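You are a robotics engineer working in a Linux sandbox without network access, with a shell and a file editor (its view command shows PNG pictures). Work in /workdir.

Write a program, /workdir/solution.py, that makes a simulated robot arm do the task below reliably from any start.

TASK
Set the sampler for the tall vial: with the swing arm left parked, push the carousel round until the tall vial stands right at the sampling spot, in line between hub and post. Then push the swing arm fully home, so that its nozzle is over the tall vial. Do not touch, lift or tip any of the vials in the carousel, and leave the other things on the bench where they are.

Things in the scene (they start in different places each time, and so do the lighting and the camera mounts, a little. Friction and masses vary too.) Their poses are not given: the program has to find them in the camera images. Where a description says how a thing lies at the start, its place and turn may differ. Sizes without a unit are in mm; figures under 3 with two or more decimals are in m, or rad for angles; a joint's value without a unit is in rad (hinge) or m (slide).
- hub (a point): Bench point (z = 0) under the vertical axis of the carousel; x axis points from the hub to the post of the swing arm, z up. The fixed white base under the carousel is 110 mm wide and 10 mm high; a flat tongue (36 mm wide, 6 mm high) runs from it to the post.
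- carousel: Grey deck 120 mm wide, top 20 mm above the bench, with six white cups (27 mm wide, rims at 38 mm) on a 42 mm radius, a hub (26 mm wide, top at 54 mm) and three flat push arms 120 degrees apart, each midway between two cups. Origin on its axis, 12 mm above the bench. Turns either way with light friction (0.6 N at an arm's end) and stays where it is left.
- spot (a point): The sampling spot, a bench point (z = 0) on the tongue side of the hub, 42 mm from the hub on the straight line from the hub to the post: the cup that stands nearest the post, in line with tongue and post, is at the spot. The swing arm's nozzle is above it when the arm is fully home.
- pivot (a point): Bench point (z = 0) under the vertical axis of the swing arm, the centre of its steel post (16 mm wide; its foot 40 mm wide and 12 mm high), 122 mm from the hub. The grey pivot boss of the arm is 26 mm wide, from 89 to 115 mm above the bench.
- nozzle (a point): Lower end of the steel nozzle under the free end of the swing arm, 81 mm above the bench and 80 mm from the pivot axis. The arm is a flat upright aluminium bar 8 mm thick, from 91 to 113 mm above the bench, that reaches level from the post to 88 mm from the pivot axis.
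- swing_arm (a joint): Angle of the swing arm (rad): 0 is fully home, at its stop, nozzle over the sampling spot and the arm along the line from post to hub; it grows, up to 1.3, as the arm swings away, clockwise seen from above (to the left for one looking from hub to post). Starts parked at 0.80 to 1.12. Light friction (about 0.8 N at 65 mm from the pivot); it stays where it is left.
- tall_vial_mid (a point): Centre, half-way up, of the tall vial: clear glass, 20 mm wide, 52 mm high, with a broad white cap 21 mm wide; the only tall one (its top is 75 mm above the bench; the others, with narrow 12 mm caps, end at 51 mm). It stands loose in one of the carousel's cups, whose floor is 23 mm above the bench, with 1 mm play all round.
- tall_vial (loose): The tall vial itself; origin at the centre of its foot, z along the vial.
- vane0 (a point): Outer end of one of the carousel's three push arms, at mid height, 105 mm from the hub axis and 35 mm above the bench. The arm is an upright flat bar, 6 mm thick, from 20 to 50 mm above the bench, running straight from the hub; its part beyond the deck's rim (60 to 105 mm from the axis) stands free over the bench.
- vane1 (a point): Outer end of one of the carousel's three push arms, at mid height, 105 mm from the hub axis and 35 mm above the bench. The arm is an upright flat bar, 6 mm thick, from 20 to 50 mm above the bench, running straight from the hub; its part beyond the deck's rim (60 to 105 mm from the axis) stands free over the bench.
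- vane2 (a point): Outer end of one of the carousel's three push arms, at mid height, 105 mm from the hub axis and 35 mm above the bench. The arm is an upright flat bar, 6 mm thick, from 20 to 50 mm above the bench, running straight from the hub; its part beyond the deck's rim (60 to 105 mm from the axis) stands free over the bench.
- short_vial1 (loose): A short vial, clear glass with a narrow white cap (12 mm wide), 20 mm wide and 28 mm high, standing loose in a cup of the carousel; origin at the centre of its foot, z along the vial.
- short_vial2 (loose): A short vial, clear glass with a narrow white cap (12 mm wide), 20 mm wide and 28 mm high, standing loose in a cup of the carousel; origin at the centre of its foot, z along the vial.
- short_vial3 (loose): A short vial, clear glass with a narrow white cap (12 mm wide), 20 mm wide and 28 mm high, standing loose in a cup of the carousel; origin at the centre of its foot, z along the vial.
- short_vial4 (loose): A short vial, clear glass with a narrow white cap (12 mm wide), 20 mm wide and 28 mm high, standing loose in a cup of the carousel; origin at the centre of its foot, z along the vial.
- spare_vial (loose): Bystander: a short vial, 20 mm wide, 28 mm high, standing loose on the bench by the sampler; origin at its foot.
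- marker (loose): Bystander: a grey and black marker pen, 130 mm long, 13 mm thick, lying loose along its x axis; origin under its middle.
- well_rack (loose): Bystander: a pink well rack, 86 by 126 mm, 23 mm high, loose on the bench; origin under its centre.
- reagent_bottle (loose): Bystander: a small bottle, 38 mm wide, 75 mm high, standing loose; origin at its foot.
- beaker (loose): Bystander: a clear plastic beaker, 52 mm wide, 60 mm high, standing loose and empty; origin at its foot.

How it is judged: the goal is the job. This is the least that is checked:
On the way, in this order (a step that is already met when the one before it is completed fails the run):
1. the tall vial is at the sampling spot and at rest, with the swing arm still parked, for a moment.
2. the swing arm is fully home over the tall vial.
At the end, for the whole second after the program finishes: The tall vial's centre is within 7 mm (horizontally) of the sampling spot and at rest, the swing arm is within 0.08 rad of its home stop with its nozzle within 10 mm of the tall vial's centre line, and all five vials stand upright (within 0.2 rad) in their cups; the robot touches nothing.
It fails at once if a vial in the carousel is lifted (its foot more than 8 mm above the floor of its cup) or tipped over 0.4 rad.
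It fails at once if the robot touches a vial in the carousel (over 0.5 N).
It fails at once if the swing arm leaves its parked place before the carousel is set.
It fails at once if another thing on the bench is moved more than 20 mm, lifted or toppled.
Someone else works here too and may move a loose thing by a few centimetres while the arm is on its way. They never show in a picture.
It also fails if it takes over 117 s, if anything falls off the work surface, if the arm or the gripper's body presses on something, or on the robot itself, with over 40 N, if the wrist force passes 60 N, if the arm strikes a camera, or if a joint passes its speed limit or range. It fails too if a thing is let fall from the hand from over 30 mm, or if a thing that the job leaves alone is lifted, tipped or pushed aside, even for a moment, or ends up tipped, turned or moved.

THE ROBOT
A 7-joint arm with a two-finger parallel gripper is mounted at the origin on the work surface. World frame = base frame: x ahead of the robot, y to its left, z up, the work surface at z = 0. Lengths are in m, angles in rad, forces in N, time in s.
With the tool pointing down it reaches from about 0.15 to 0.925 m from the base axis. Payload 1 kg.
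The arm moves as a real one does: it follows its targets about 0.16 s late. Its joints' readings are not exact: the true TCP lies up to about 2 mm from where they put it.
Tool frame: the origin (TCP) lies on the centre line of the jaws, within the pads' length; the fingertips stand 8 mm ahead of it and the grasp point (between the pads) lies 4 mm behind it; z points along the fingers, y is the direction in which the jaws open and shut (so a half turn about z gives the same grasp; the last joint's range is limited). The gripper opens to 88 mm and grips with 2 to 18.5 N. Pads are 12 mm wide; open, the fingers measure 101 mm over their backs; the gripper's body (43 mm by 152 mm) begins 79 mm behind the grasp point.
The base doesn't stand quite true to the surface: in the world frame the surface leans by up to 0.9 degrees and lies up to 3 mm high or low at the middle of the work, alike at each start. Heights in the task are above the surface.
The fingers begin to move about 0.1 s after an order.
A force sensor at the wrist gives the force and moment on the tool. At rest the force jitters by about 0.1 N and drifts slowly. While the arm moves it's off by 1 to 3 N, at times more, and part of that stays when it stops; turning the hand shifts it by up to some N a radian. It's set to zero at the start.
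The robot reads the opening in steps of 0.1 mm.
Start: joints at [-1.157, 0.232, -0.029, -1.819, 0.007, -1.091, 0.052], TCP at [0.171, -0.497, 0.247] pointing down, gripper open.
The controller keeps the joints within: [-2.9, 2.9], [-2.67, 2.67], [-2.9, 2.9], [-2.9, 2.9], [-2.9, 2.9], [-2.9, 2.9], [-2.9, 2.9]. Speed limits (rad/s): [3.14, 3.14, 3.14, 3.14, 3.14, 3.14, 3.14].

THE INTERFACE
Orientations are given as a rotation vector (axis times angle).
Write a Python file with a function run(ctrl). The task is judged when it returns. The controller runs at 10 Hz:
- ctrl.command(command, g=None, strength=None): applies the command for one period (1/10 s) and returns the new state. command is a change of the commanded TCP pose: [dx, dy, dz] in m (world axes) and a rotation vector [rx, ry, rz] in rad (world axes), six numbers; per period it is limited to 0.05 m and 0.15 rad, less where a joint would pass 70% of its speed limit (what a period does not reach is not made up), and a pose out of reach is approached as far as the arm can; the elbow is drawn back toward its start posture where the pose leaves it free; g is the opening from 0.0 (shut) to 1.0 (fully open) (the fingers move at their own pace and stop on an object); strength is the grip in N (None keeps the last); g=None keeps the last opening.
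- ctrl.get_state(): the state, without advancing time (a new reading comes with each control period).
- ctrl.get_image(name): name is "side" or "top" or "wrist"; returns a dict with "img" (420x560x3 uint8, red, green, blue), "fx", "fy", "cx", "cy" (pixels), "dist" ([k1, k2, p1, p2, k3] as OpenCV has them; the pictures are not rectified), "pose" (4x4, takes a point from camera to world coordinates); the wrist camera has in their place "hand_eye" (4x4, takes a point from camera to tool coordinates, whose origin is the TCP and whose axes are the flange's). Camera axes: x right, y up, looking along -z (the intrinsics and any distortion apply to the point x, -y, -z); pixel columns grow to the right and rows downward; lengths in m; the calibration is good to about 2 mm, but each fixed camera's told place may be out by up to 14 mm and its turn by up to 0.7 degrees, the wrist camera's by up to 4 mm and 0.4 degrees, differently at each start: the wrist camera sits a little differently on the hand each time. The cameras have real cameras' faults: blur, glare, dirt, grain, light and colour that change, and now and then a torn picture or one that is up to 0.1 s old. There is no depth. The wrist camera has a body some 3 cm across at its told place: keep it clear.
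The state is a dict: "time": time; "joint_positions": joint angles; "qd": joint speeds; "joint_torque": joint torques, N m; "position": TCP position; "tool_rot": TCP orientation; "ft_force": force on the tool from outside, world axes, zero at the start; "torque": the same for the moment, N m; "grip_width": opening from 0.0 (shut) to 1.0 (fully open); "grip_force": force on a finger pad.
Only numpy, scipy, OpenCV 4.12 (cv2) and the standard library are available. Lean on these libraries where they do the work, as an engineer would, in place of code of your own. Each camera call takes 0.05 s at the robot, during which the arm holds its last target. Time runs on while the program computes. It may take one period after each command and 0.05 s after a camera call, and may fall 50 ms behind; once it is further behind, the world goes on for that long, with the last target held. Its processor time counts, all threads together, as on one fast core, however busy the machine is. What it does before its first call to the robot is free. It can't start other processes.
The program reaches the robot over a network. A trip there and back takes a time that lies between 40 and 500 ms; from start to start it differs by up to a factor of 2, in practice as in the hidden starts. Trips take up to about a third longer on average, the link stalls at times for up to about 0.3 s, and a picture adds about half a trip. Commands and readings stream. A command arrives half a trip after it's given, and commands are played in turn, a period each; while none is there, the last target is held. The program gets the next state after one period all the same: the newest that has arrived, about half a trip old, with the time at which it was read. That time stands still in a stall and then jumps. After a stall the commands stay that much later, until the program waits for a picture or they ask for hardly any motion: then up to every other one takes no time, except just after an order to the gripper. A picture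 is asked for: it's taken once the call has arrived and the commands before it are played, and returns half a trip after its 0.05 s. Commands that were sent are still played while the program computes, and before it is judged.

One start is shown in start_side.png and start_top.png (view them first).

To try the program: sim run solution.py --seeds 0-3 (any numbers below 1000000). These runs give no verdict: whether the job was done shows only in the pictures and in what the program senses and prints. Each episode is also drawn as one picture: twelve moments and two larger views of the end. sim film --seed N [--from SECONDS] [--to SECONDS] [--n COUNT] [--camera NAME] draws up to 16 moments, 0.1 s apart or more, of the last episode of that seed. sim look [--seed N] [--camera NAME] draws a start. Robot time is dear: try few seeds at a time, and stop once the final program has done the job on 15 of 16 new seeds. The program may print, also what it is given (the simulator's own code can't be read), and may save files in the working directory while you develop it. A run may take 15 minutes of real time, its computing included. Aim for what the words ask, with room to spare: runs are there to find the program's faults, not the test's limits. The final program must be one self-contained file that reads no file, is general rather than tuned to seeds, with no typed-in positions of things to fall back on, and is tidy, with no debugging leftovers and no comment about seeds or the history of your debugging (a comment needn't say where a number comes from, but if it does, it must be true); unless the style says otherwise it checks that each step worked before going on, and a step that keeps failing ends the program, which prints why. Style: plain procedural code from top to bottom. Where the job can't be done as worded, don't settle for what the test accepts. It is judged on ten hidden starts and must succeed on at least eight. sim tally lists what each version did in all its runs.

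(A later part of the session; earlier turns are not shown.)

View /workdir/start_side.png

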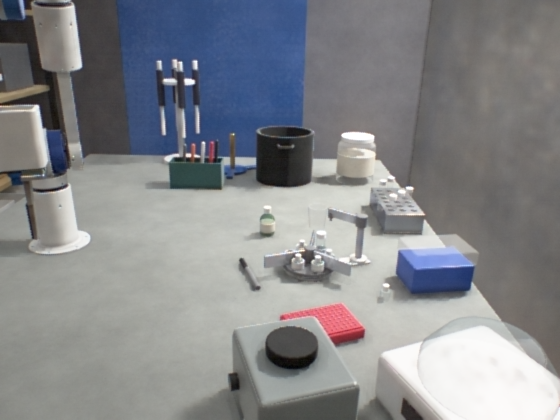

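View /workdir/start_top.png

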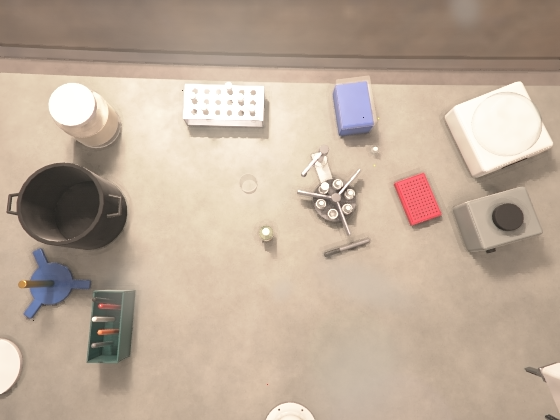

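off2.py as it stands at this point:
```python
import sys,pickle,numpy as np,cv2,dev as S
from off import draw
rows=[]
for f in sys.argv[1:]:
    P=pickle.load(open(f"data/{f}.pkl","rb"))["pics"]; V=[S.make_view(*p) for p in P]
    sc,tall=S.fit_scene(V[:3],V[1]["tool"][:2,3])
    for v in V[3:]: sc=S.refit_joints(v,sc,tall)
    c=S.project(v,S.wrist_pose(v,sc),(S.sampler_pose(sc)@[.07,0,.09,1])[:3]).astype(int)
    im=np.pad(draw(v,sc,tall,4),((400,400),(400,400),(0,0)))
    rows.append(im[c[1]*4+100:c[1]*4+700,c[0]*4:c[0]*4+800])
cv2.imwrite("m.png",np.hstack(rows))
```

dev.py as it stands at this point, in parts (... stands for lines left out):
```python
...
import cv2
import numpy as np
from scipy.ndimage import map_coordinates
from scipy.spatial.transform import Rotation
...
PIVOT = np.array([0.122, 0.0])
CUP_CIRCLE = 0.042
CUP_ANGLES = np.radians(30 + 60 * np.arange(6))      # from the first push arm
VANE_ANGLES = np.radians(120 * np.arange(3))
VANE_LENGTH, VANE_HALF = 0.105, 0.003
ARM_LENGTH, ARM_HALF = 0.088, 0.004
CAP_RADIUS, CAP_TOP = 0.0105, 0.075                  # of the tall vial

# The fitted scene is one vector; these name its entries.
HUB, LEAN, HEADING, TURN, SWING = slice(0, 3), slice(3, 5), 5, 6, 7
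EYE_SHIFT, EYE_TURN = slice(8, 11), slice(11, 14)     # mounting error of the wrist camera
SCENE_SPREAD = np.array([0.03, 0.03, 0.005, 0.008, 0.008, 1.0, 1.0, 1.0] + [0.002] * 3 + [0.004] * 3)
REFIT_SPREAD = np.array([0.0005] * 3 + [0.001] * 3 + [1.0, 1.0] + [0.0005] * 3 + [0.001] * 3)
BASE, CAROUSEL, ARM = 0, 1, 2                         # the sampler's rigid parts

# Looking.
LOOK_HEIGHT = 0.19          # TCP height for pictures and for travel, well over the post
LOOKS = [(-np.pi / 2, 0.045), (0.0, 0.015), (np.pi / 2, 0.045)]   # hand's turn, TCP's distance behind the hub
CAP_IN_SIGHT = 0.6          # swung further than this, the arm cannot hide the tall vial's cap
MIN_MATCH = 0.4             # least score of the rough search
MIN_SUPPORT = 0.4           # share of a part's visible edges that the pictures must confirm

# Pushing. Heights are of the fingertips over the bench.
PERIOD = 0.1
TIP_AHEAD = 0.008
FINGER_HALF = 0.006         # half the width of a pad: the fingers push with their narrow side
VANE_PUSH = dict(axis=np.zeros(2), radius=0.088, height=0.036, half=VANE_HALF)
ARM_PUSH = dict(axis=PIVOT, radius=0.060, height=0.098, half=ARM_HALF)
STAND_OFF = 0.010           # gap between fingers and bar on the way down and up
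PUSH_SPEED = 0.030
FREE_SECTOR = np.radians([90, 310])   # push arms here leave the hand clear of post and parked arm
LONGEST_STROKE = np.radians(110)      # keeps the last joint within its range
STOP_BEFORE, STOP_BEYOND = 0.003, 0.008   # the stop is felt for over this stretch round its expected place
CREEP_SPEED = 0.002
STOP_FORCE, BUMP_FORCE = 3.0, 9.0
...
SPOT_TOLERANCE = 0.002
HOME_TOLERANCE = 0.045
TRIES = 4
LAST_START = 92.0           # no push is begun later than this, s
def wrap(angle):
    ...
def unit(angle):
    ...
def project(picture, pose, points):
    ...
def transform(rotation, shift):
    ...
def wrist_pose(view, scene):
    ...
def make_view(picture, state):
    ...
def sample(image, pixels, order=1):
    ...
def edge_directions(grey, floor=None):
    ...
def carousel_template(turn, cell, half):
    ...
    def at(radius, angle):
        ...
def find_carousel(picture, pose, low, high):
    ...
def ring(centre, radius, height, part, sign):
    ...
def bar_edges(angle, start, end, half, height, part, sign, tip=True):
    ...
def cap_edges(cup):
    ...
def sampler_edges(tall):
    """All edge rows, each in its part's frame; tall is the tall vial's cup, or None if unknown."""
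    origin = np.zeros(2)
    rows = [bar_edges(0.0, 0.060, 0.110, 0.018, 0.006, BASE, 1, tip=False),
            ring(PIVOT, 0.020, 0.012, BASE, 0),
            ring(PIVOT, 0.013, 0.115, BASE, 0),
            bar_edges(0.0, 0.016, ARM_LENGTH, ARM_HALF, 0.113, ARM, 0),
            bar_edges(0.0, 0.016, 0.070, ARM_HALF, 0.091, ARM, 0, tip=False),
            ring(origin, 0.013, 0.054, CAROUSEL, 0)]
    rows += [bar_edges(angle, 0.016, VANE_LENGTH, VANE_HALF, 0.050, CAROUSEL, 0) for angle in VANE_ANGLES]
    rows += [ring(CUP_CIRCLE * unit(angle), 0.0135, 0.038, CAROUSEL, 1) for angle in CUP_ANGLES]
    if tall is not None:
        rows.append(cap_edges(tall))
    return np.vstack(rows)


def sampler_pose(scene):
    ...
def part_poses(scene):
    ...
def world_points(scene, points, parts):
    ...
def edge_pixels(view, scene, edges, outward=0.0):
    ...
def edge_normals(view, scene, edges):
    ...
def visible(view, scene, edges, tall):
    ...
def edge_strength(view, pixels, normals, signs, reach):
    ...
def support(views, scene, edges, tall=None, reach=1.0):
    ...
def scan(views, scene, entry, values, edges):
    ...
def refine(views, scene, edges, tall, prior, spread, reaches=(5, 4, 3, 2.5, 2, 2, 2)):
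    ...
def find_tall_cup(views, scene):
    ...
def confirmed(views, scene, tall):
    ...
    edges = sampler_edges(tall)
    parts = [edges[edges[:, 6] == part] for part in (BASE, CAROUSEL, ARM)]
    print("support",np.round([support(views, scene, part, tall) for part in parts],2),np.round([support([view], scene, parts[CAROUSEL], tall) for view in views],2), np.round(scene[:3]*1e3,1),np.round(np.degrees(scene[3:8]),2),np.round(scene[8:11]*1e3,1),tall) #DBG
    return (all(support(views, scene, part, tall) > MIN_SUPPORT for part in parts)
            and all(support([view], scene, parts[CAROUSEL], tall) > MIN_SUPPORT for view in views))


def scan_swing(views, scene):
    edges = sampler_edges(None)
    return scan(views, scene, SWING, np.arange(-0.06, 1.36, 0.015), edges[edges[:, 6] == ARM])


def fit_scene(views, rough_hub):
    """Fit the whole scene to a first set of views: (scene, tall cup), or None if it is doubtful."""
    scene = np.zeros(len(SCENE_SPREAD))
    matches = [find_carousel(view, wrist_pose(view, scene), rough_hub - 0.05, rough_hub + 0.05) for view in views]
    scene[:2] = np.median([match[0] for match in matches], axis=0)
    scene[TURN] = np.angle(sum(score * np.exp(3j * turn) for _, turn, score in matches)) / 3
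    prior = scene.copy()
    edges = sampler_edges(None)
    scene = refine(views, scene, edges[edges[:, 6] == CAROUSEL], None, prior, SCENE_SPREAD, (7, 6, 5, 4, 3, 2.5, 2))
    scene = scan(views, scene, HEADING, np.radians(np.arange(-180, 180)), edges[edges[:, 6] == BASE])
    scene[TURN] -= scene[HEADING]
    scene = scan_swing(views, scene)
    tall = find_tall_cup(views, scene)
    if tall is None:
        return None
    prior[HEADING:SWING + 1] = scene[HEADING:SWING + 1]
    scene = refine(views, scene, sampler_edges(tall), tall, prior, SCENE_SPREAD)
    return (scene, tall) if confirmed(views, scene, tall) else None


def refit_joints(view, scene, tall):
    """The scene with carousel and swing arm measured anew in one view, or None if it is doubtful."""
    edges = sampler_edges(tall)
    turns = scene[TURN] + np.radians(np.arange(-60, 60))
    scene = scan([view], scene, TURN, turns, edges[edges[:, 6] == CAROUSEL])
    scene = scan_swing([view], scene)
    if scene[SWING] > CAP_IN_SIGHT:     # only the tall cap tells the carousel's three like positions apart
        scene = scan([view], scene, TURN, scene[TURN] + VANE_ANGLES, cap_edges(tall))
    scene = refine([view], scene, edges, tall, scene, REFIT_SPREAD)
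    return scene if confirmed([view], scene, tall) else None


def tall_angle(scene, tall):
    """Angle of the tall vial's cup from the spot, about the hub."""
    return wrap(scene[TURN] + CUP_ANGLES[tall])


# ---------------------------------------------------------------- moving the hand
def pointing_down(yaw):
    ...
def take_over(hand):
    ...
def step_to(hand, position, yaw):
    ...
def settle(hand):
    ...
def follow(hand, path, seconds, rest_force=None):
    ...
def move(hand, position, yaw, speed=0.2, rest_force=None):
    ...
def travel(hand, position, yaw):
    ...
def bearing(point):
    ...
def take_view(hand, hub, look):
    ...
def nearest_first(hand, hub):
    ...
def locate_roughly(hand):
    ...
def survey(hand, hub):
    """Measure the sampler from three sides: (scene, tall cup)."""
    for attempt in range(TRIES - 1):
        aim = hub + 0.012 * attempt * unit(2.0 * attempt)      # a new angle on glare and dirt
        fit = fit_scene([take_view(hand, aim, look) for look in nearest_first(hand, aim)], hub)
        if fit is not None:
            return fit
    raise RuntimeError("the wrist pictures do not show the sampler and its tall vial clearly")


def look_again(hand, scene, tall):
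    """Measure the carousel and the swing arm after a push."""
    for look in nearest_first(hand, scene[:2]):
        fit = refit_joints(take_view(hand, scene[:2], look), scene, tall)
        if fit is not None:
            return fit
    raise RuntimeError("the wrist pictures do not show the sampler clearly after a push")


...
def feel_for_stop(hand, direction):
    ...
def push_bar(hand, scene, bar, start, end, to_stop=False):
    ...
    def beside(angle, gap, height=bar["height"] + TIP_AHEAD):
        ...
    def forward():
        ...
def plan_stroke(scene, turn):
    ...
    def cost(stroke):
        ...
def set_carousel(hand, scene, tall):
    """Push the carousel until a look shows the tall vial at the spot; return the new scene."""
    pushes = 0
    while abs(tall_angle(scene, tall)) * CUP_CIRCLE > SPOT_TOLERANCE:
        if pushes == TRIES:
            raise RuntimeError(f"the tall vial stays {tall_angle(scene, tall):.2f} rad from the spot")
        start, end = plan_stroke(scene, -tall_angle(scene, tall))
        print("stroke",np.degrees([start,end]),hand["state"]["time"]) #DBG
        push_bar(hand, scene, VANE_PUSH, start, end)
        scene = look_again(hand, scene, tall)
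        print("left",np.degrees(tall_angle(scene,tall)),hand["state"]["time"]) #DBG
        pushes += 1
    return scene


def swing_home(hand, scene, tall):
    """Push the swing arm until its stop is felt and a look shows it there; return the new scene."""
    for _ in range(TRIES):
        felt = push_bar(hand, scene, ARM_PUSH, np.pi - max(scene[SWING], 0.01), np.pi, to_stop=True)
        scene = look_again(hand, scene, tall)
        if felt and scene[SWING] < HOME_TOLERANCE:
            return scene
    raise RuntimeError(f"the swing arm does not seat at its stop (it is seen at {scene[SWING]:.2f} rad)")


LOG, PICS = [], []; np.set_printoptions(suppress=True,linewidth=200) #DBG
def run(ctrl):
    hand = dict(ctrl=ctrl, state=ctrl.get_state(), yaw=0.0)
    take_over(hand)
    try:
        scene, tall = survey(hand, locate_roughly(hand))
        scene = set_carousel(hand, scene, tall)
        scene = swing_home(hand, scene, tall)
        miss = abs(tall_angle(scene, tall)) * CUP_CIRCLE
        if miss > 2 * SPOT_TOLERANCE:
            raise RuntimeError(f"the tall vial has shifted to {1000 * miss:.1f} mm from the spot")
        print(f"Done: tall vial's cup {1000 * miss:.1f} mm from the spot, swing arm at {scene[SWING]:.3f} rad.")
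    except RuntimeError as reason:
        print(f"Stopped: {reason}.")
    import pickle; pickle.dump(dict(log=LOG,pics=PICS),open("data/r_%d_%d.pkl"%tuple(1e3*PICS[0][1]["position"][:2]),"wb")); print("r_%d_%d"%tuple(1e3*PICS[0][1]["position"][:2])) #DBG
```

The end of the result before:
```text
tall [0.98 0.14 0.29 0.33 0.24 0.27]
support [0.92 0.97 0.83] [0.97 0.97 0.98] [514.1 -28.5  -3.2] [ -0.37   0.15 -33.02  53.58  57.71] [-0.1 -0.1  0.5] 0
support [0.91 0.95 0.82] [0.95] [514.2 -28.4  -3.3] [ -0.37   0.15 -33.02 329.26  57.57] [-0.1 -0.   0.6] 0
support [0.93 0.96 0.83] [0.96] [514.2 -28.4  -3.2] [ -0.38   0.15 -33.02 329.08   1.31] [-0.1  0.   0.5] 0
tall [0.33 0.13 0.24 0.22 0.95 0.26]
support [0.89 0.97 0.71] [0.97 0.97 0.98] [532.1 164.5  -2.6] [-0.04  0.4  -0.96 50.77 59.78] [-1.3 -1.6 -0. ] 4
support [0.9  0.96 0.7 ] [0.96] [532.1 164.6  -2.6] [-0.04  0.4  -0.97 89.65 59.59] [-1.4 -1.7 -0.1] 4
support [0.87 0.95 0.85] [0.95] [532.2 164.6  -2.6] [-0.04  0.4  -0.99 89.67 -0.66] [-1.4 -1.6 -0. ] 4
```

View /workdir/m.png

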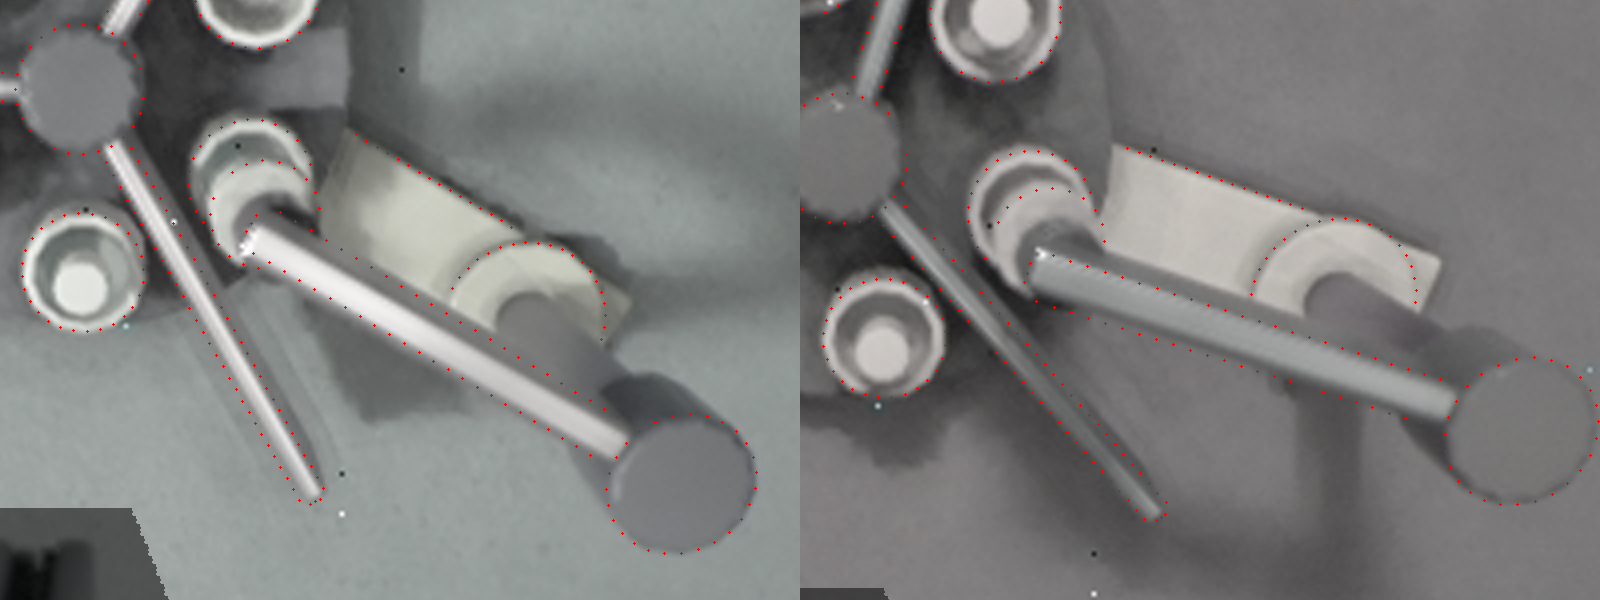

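```bash
cd /workdir; cat > off3.py <<'E'
import sys,pickle,numpy as np,cv2,dev as S
rows=[]
for f in sys.argv[1:]:
    P=pickle.load(open(f"data/{f}.pkl","rb"))["pics"]; V=[S.make_view(*p) for p in P]
    sc,tall=S.fit_scene(V[:3],V[1]["tool"][:2,3])
    for v in V[3:]: sc=S.refit_joints(v,sc,tall)
    F=S.sampler_pose(sc); out=[]
    for z in (0.113,0.091):
        X,Y=np.meshgrid(np.arange(0.015,0.14,0.00015),np.arange(0.02,-0.02,-0.00015))
        uv=S.project(v,S.wrist_pose(v,sc),np.dstack([X,Y,0*X+z,0*X+1])@F[:3].T).astype(np.float32)
        im=cv2.remap(v["img"][...,::-1].copy(),uv,None,cv2.INTER_CUBIC)
        for y in (-.004,.004): im[int((.02-y)/.00015),::3]=(0,0,255)
        out.append(im)
    rows.append(np.hstack(out))
cv2.imwrite("m.png",np.vstack(rows))
E
python3 off3.py r_508_18 r_518_206 >/dev/null
```

View /workdir/m.png

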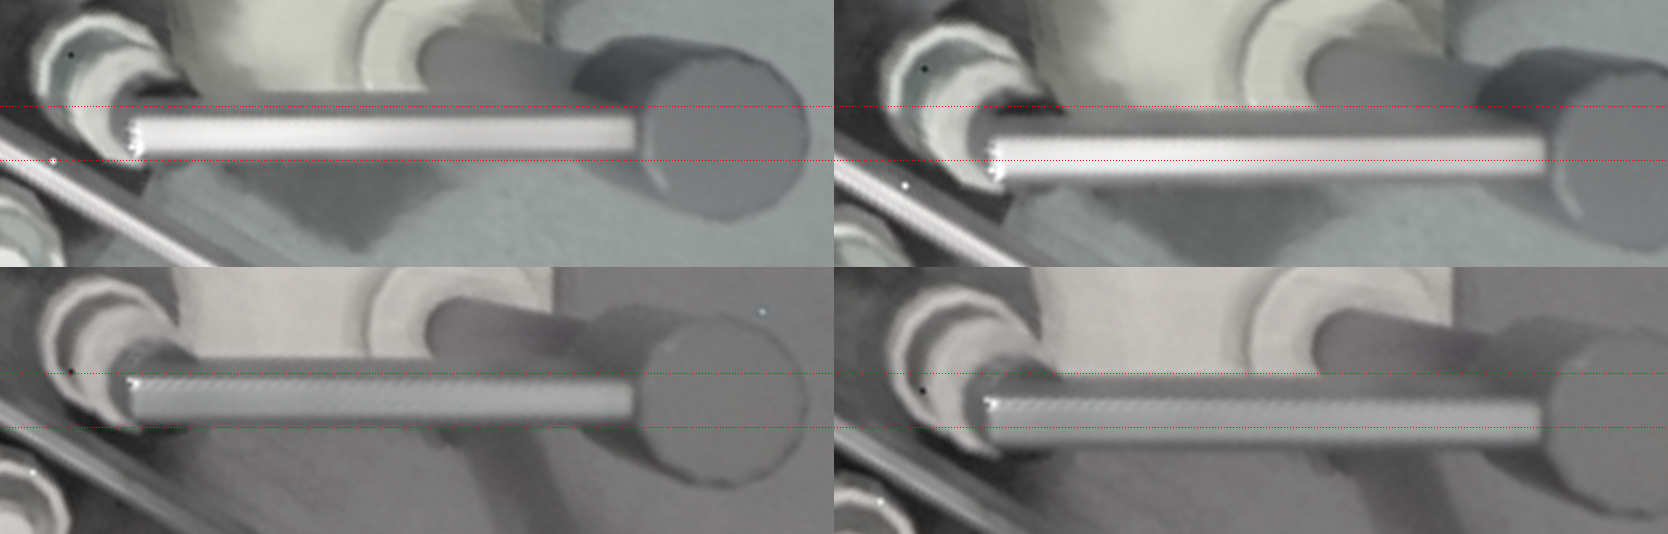

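```bash
cd /workdir; python3 - <<'E'
s=open("dev.py").read()
def rep(a,b):
    global s
    assert s.count(a)==1,a
    s=s.replace(a,b)
rep("ARM_LENGTH, ARM_HALF, 0.113, ARM","ARM_LENGTH, ARM_HALF - BEVEL, 0.113, ARM")
rep("0.070, ARM_HALF, 0.091, ARM","0.070, ARM_HALF, 0.091 + BEVEL, ARM")
rep("VANE_LENGTH, VANE_HALF, 0.050, CAROUSEL, 0)","VANE_LENGTH, VANE_HALF - BEVEL, 0.050, CAROUSEL, 0)")
rep("\n# The fitted scene","BEVEL = 0.001                                        # on the bars' edges, as the pictures show them\n\n# The fitted scene")
open("dev.py","w").write(s)
E
python3 off2.py r_508_18 r_518_206
cat > stress.py <<'E'
import sys,pickle,numpy as np,cv2,dev as S,io,contextlib
from multiprocessing import Pool
cv2.setNumThreads(1)
def deg(im,m,r):
    x=im.astype(np.float32)
    if m=="dark": x=x*0.25+r.normal(0,5,x.shape)
    if m=="bright": x=x*2.0+r.normal(0,3,x.shape)
    if m=="blown": x=x*1.6+70
    if m=="blur": x=cv2.GaussianBlur(x,(0,0),2)+r.normal(0,4,x.shape)
    if m=="noise": x=x+r.normal(0,16,x.shape)
    if m=="torn": k=r.integers(80,220); x[k:]=np.roll(x[k:],r.integers(4,14),1)
    if m=="glare":
        Y,X=np.mgrid[:420,:560]; x+=220*np.exp(-((X-r.uniform(180,340))**2+(Y-r.uniform(90,190))**2)/(2*60**2))[...,None]
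    return np.clip(x,0,255).astype(np.uint8)
def job(a):
    f,m=a; r=np.random.default_rng(1)
    P=pickle.load(open(f"data/{f}.pkl","rb"))["pics"]; V=[S.make_view(dict(p,img=deg(p["img"],m,r)),s) for p,s in P]
    o=io.StringIO(); res=f"{f} {m:7s}"
    with contextlib.redirect_stdout(o):
        fit=S.fit_scene(V[:3],V[1]["tool"][:2,3])
        if fit is None: return res+" NONE "+o.getvalue()
        sc,tall=fit; res+=f" {np.round(sc[:3]*1e3,1)} h {np.degrees(sc[5]):.1f} tall {np.degrees(S.tall_angle(sc,tall)):.1f} sw {np.degrees(sc[7]):.1f}"
        for v in V[3:]:
            n=S.refit_joints(v,sc,tall)
            if n is None: res+=" | NONE"; continue
            sc=n; res+=f" | {np.degrees(S.tall_angle(sc,tall)):.1f} {np.degrees(sc[7]):.1f}"
    L=o.getvalue().split("\n"); return res+"  "+L[0]+L[1][7:25]
if __name__=="__main__":
    for r in Pool(4).imap(job,[(f,m) for f in sys.argv[1:] for m in "none dark bright blown blur noise torn glare".split()]): print(r)
E
OMP_NUM_THREADS=1 python3 stress.py r_508_18 r_518_206
```

```text
tall [0.98 0.13 0.27 0.31 0.21 0.28]
support [0.91 0.98 0.92] [0.98 0.98 0.98] [514.  -28.5  -3.4] [ -0.17  -0.18 -32.87  53.46  57.38] [-0.2 -0.2  0.5] 0
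support [0.92 0.97 0.84] [0.97] [514.1 -28.5  -3.3] [ -0.17  -0.18 -32.87 329.24  58.97] [-0.1 -0.2  0.5] 0
support [0.92 0.97 0.99] [0.97] [514.2 -28.5  -3.3] [ -0.18  -0.18 -32.88 329.28   0.05] [-0.2 -0.2  0.4] 0
tall [0.28 0.11 0.2  0.25 0.96 0.25]
support [0.88 0.98 0.92] [0.98 0.98 0.98] [532.1 164.9  -2.8] [-0.15  0.02 -1.19 51.05 58.91] [-1.2 -1.3  0.1] 4
support [0.9  0.97 0.97] [0.97] [532.2 164.8  -2.9] [-0.15  0.02 -1.18 89.49 58.91] [-1.2 -1.3  0.1] 4
support [0.87 0.96 0.98] [0.96] [532.2 164.8  -2.8] [-0.15  0.02 -1.18 89.47  0.39] [-1.3 -1.2  0.1] 4
r_508_18 none    [514.  -28.5  -3.4] h -32.9 tall 83.5 sw 57.4 | -0.8 59.0 | -0.7 0.1  tall [0.98 0.13 0.27 0.31 0.21 0.28] [0.91 0.98 0.92] 
r_508_18 dark    [513.9 -28.4  -3.4] h -32.9 tall 83.5 sw 57.4 | -0.7 59.1 | -0.7 0.1  tall [0.83 0.09 0.16 0.22 0.14 0.19] [0.6  0.85 0.64] 
r_508_18 bright  NONE tall [0.59 0.26 0.25 0.42 0.36 0.49]

r_508_18 blown   NONE tall [0.47 0.28 0.12 0.21 0.33 0.36]
support [0.38 0.69 0.36] [0.68 0.67 0.72] [514.2 -28.3  -2.5] [  0.08   0.27 -33.01  53.75  21.17] [0.4 0.8 0.7] 0

r_508_18 blur    [513.7 -28.5  -3.3] h -33.0 tall 83.5 sw 57.0 | -0.6 56.7 | -0.7 0.2  tall [1.   0.15 0.32 0.34 0.26 0.33] [0.74 0.92 0.86] 
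r_508_18 noise   [513.9 -28.4  -3.4] h -32.9 tall 83.5 sw 57.4 | -0.7 59.1 | -0.7 0.1  tall [0.91 0.11 0.21 0.25 0.17 0.22] [0.75 0.92 0.77] 
r_508_18 torn    [514.1 -28.2  -1. ] h -32.2 tall 85.1 sw 57.3 | -1.2 58.4 | 1.1 0.8  tall [0.8  0.09 0.24 0.23 0.21 0.29] [0.9  0.79 0.8 ] 
r_508_18 glare   NONE tall [0.3  0.17 0.05 0.34 0.26 0.39]

r_518_206 none    [532.1 164.9  -2.8] h -1.2 tall -38.9 sw 58.9 | -0.5 58.9 | -0.5 0.4  tall [0.28 0.11 0.2  0.25 0.96 0.25] [0.88 0.98 0.92] 
r_518_206 dark    [532.1 164.9  -3. ] h -1.2 tall -38.9 sw 59.1 | -0.5 59.1 | -0.5 0.4  tall [0.18 0.06 0.12 0.16 0.8  0.17] [0.55 0.82 0.5 ] 
r_518_206 bright  [532.  164.8  -2.3] h -1.1 tall -39.0 sw 58.4 | -0.5 58.4 | -0.6 0.5  tall [0.39 0.14 0.25 0.31 0.82 0.37] [0.79 0.95 0.91] 
r_518_206 blown   [532.  164.8  -2.2] h -1.1 tall -39.0 sw 58.2 | -0.7 -3.6 | -0.7 0.4  tall [0.4  0.18 0.31 0.33 0.79 0.44] [0.78 0.9  0.77] 
r_518_206 blur    [532.  165.2  -2.8] h -1.3 tall -38.8 sw 58.7 | -0.3 58.9 | -0.3 0.5  tall [0.26 0.11 0.25 0.28 0.96 0.29] [0.67 0.92 0.79] 
r_518_206 noise   [532.1 164.9  -3. ] h -1.2 tall -39.0 sw 59.1 | -0.5 59.1 | -0.5 0.3  tall [0.22 0.08 0.16 0.2  0.89 0.2 ] [0.68 0.91 0.68] 
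r_518_206 torn    NONE tall [0.2  0.12 0.14 0.14 0.25 0.15]

r_518_206 glare   [532.  164.9  -2.7] h -1.2 tall -38.9 sw 58.9 | 119.5 58.9 | 119.5 0.5  tall [0.21 0.02 0.2  0.3  0.89 0.39] [0.87 0.77 0.92]
```

```bash
cd /workdir; for s in $(seq 0 59); do p=$(sim look --seed $s --camera wrist | awk '{print $2}'); cp $p data/w_$s.png; done; python3 -c "
import cv2,numpy as np
I=[cv2.putText(cv2.resize(cv2.imread(f'data/w_{i}.png'),(186,140),interpolation=cv2.INTER_AREA),str(i),(3,18),0,.6,(0,0,255),2) for i in range(60)]
cv2.imwrite('m.png',np.vstack([np.hstack(I[i:i+10]) for i in range(0,60,10)]))
for i in range(60):
  g=cv2.imread(f'data/w_{i}.png',0).astype('f4')[:250]; print(i,int(g.mean()),round(float((g-cv2.blur(g,(5,5))).std()),1),end=' | ')
"
```

View /workdir/m.png

```text
0 203 2.4 | 1 111 1.9 | 2 130 1.7 | 3 121 1.7 | 4 130 1.7 | 5 111 1.7 | 6 131 2.7 | 7 132 1.7 | 8 142 1.6 | 9 128 1.8 | 10 132 1.7 | 11 137 1.7 | 12 115 1.4 | 13 130 1.7 | 14 139 2.4 | 15 142 1.7 | 16 143 1.6 | 17 117 1.6 | 18 105 1.4 | 19 122 1.7 | 20 117 1.6 | 21 112 1.6 | 22 111 1.7 | 23 180 2.0 | 24 189 2.0 | 25 125 2.6 | 26 126 1.6 | 27 141 1.7 | 28 122 2.3 | 29 131 5.8 | 30 139 3.2 | 31 114 1.5 | 32 112 1.7 | 33 123 1.9 | 34 137 1.9 | 35 165 3.1 | 36 152 2.4 | 37 175 1.9 | 38 139 2.2 | 39 138 1.7 | 40 130 1.6 | 41 121 1.7 | 42 142 2.0 | 43 130 1.6 | 44 111 1.7 | 45 138 1.6 | 46 131 2.2 | 47 127 2.1 | 48 112 1.6 | 49 135 1.8 | 50 130 4.2 | 51 129 2.1 | 52 123 1.5 | 53 166 2.1 | 54 118 1.5 | 55 147 3.6 | 56 122 1.7 | 57 124 1.9 | 58 133 1.6 | 59 122 1.9 |
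```

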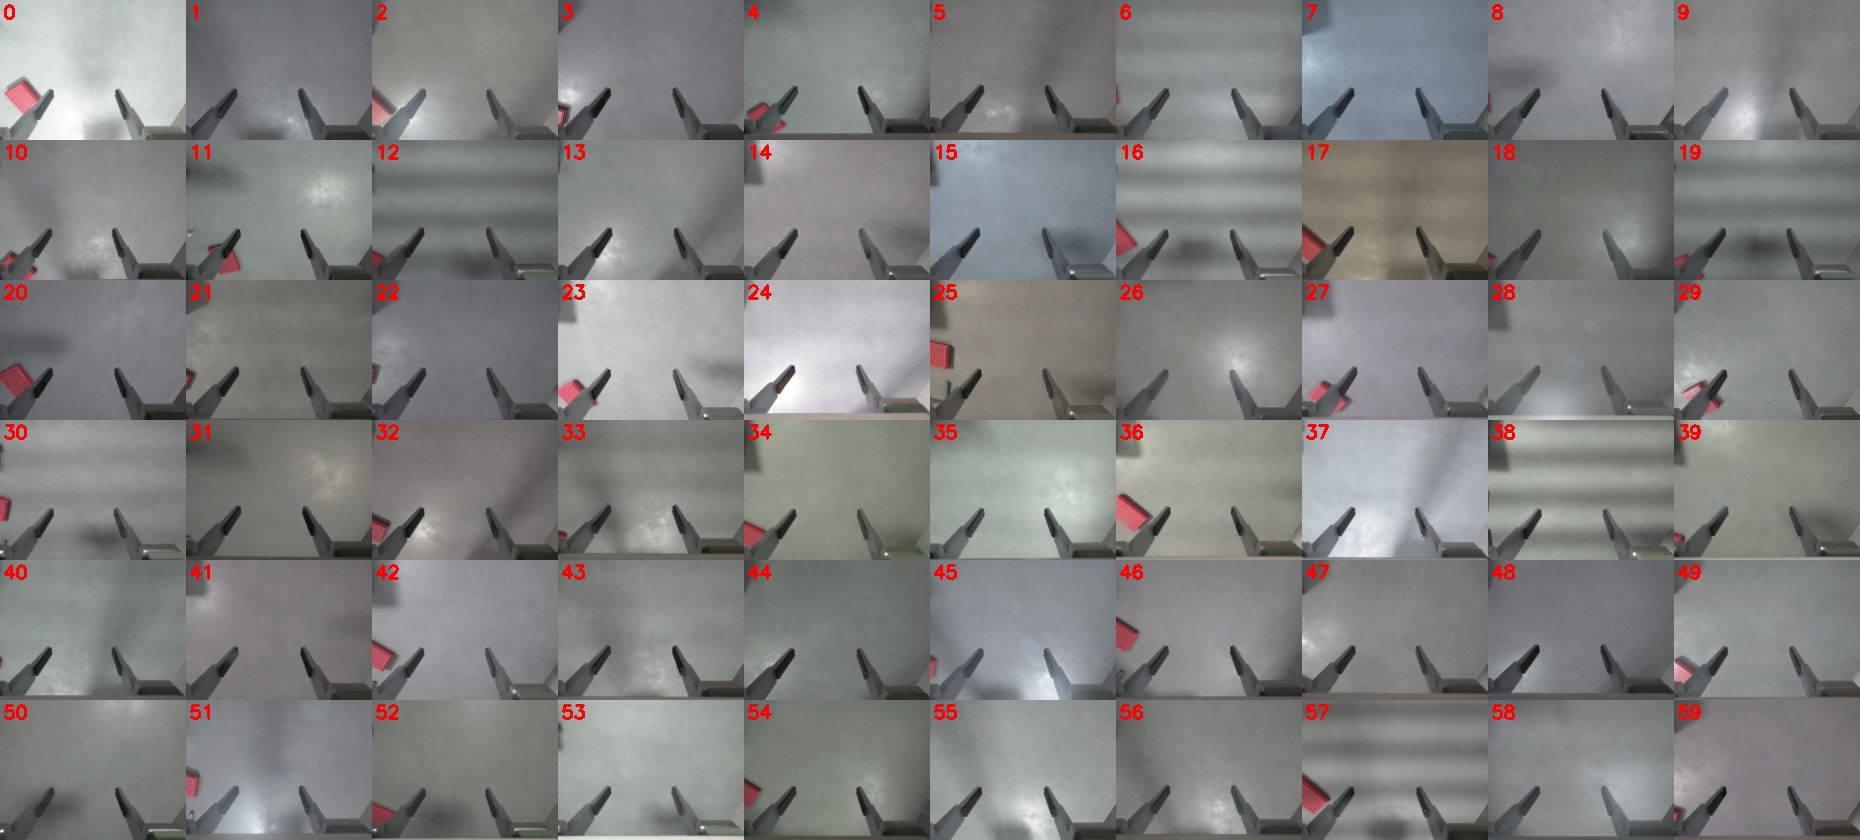

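```bash
cd /workdir; python3 - <<'E'
s=open("dev.py").read()
def rep(a,b):
    global s
    assert s.count(a)==1,a
    s=s.replace(a,b)
rep("CAP_IN_SIGHT = 0.6          # swung further than this, the arm cannot hide the tall vial's cap\n","")
rep("BEVEL = ","PARKED = (0.80, 1.12)\nBEVEL = ")
rep('''def scan_swing(views, scene):
    edges = sampler_edges(None)
    return scan(views, scene, SWING, np.arange(-0.06, 1.36, 0.015), edges[edges[:, 6] == ARM])''','''def scan_swing(views, scene, least, most):
    edges = sampler_edges(None)
    return scan(views, scene, SWING, np.arange(least - 0.06, most + 0.06, 0.01), edges[edges[:, 6] == ARM])''')
rep("scan_swing(views, scene)\n","scan_swing(views, scene, *PARKED)\n")
a=s.index("def refit_joints"); b=s.index("def tall_angle")
s=s[:a]+'''def refit_joints(view, expected, tall, swing_range):
    """Measure carousel and swing arm anew in one view: (scene, tall cup), or None if it is doubtful."""
    edges = sampler_edges(tall)
    turns = expected[TURN] + np.radians(np.arange(-60, 60))
    scene = scan([view], expected, TURN, turns, edges[edges[:, 6] == CAROUSEL])
    scene = scan_swing([view], scene, *swing_range)
    if abs(scene[TURN] - expected[TURN]) > np.radians(5):     # track of the cups may have been lost
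        tall = find_tall_cup([view], scene)
        if tall is None:
            return None
    scene = refine([view], scene, sampler_edges(tall), tall, scene, REFIT_SPREAD)
    return (scene, tall) if confirmed([view], scene, tall) else None


'''+s[b:]
rep('''def look_again(hand, scene, tall):
    """Measure the carousel and the swing arm after a push."""
    for look in nearest_first(hand, scene[:2]):
        fit = refit_joints(take_view(hand, scene[:2], look), scene, tall)''','''def look_again(hand, expected, tall, swing_range):
    """Measure the carousel and the swing arm after a push: (scene, tall cup)."""
    for look in nearest_first(hand, expected[:2]):
        fit = refit_joints(take_view(hand, expected[:2], look), expected, tall, swing_range)''')
rep('''        scene = look_again(hand, scene, tall)
        print("left"''','''        scene[TURN] += end - start
        scene, tall = look_again(hand, scene, tall, PARKED)
        print("left"''')
rep('''        pushes += 1
    return scene''','''        pushes += 1
    return scene, tall''')
rep("        scene = look_again(hand, scene, tall)\n","        scene, tall = look_again(hand, scene, tall, (0.0, PARKED[1]))\n")
rep('''HOME_TOLERANCE:
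            return scene''','''HOME_TOLERANCE:
            return scene, tall''')
s=s.replace("; return the new scene.",": (scene, tall cup).")
rep("scene = set_carousel","scene, tall = set_carousel"); rep("scene = swing_home","scene, tall = swing_home")
open("dev.py","w").write(s)
E
sim run dev.py --seeds 0,24,28,29,38
```

```text
seed 0: ran (48.39 s, 2.3 s of it while the program computed)
  peaks (forces smoothed over 0.04 s; joint_speed as a share of its limit): {'wrist_N': 5.8, 'joint_speed': 0.41}
  printed:
    rough [ 0.524 -0.128] 0.7965709
    tall [0.95 0.14 0.27 0.34 0.38 0.39]
    support [0.88 0.97 0.96] [0.98 0.97 0.97] [ 515.3 -127.8    1.5] [  0.09   0.01 -36.8   64.74  58.14] [-1.5  2.6  0.6] 0
    stroke [304.73821643 210.        ] 12.1417
    support [0.94 0.98 0.87] [0.98] [ 515.2 -127.8    1.5] [  0.09   0.01 -36.8  -30.78  57.81] [-1.6  2.6  0.6] 0
    left -0.7776013077793833 30.5917
    stop felt 28 43.35
    support [0.8  0.97 0.98] [0.97] [ 515.3 -127.9    1.5] [  0.08   0.02 -36.8  -30.84  -0.1 ] [-1.7  2.6  0.5] 0
    Done: tall vial's cup 0.6 mm from the spot, swing arm at -0.002 rad.
    r_534_-84
seed 24: ran (48.94 s, 2.94 s of it while the program computed)
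  peaks (forces smoothed over 0.04 s; joint_speed as a share of its limit): {'wrist_N': 6.04, 'joint_speed': 0.41}
  printed:
    rough [ 0.568 -0.06 ] 0.76185787
    tall [0.42 0.2  0.23 0.92 0.33 0.42]
    support [0.87 0.97 0.91] [0.97 0.97 0.97] [578.  -78.4  -0.5] [-0.03 -0.01  4.86 51.75 62.23] [ 2.6 -1.5 -0.4] 3
    stroke [171.74813321 270.        ] 12.9083
    support [0.93 0.97 0.83] [0.97] [577.9 -78.4  -0.5] [ -0.03  -0.01   4.85 149.83  62.15] [ 2.6 -1.5 -0.4] 3
    left -0.16932049612123704 32.425
    stop felt 30 43.9
    support [0.74 0.98 0.69] [0.98] [578.  -78.4  -0.4] [ -0.03  -0.01   4.85 149.78  -0.44] [ 2.6 -1.5 -0.4] 3
    Done: tall vial's cup 0.2 mm from the spot, swing arm at -0.008 rad.
    r_572_-15
seed 28: ran (45.2 s, 3.35 s of it while the program computed)
  peaks (forces smoothed over 0.04 s; joint_speed as a share of its limit): {'wrist_N': 5.45, 'joint_speed': 0.41}
  printed:
    rough [0.56  0.198] 0.7595995
    tall [0.81 0.3  0.23 0.11 0.2  0.19]
    support [0.84 0.95 0.93] [0.95 0.96 0.96] [565.7 182.1  -2.3] [  0.15   0.29  -6.5  -50.8   62.3 ] [ 0.9 -0.5  0.3] 0
    stroke [189.19824123 210.        ] 13.3667
    support [0.78 0.95 0.98] [0.95] [565.6 182.1  -2.3] [  0.15   0.3   -6.5  -30.23  62.41] [ 0.9 -0.5  0.2] 0
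    left -0.22802399859692685 27.4
    stop felt 24 40.0917
    support [0.69 0.94 0.99] [0.94] [565.7 182.1  -2.3] [  0.15   0.3   -6.5  -30.25   0.33] [ 0.8 -0.5  0.2] 0
    Done: tall vial's cup 0.2 mm from the spot, swing arm at 0.006 rad.
    r_545_239
seed 29: ran (42.52 s, 2.7 s of it while the program computed)
  peaks (forces smoothed over 0.04 s; joint_speed as a share of its limit): {'wrist_N': 6.33, 'joint_speed': 0.45}
  printed:
    rough [ 0.52  -0.088] 0.8024099
    tall [0.26 0.13 0.14 0.16 0.2  0.96]
    support [0.82 0.95 0.89] [0.96 0.95 0.95] [520.2 -89.6   1.7] [ -0.16  -0.18 -44.69  57.74  52.85] [-0.   2.8  0.6] 5
    stroke [177.73585807 150.        ] 12.35
    support [0.78 0.95 0.93] [0.95] [520.3 -89.7   1.6] [ -0.16  -0.18 -44.69  29.47  52.71] [-0.   2.6  0.5] 5
    left -0.5349716150692564 26.0
    stop felt 29 37.35
    support [0.75 0.95 0.9 ] [0.95] [520.4 -89.8   1.7] [ -0.16  -0.18 -44.69  29.62   0.33] [-0.2  2.7  0.5] 5
    Done: tall vial's cup 0.3 mm from the spot, swing arm at 0.006 rad.
    r_527_-44
seed 38: ran (48.48 s, 2.11 s of it while the program computed)
  peaks (forces smoothed over 0.04 s; joint_speed as a share of its limit): {'wrist_N': 6.77, 'joint_speed': 0.41}
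  printed:
    rough [ 0.57  -0.092] 0.74897575
    tall [0.3  0.25 0.15 0.09 0.18 0.92]
    support [0.85 0.96 0.92] [0.96 0.95 0.96] [ 561.  -102.4    1. ] [ -0.14   0.29   6.47 -60.04  59.72] [-1.1  2.8  0.7] 5
    stroke [179.95911978 270.        ] 12.725
    support [0.89 0.95 0.95] [0.95] [ 561.  -102.4    1. ] [-0.14  0.29  6.48 29.78 59.79] [-1.1  2.9  0.7] 5
    left -0.21844564843105196 31.9417
    stop felt 28 43.4083
    support [0.75 0.94 0.98] [0.94] [ 561.2 -102.4    1. ] [-0.14  0.3   6.46 29.83  0.02] [-1.3  2.9  0.7] 5
    Done: tall vial's cup 0.1 mm from the spot, swing arm at 0.000 rad.
    r_577_-48
seed 0 drawn, picture: /workdir/pics/film_11_0.png
seed 24 drawn, picture: /workdir/pics/film_11_24.png
seed 28 drawn, picture: /workdir/pics/film_11_28.png
seed 29 drawn, picture: /workdir/pics/film_11_29.png
seed 38 drawn, picture: /workdir/pics/film_11_38.png
5 run
```

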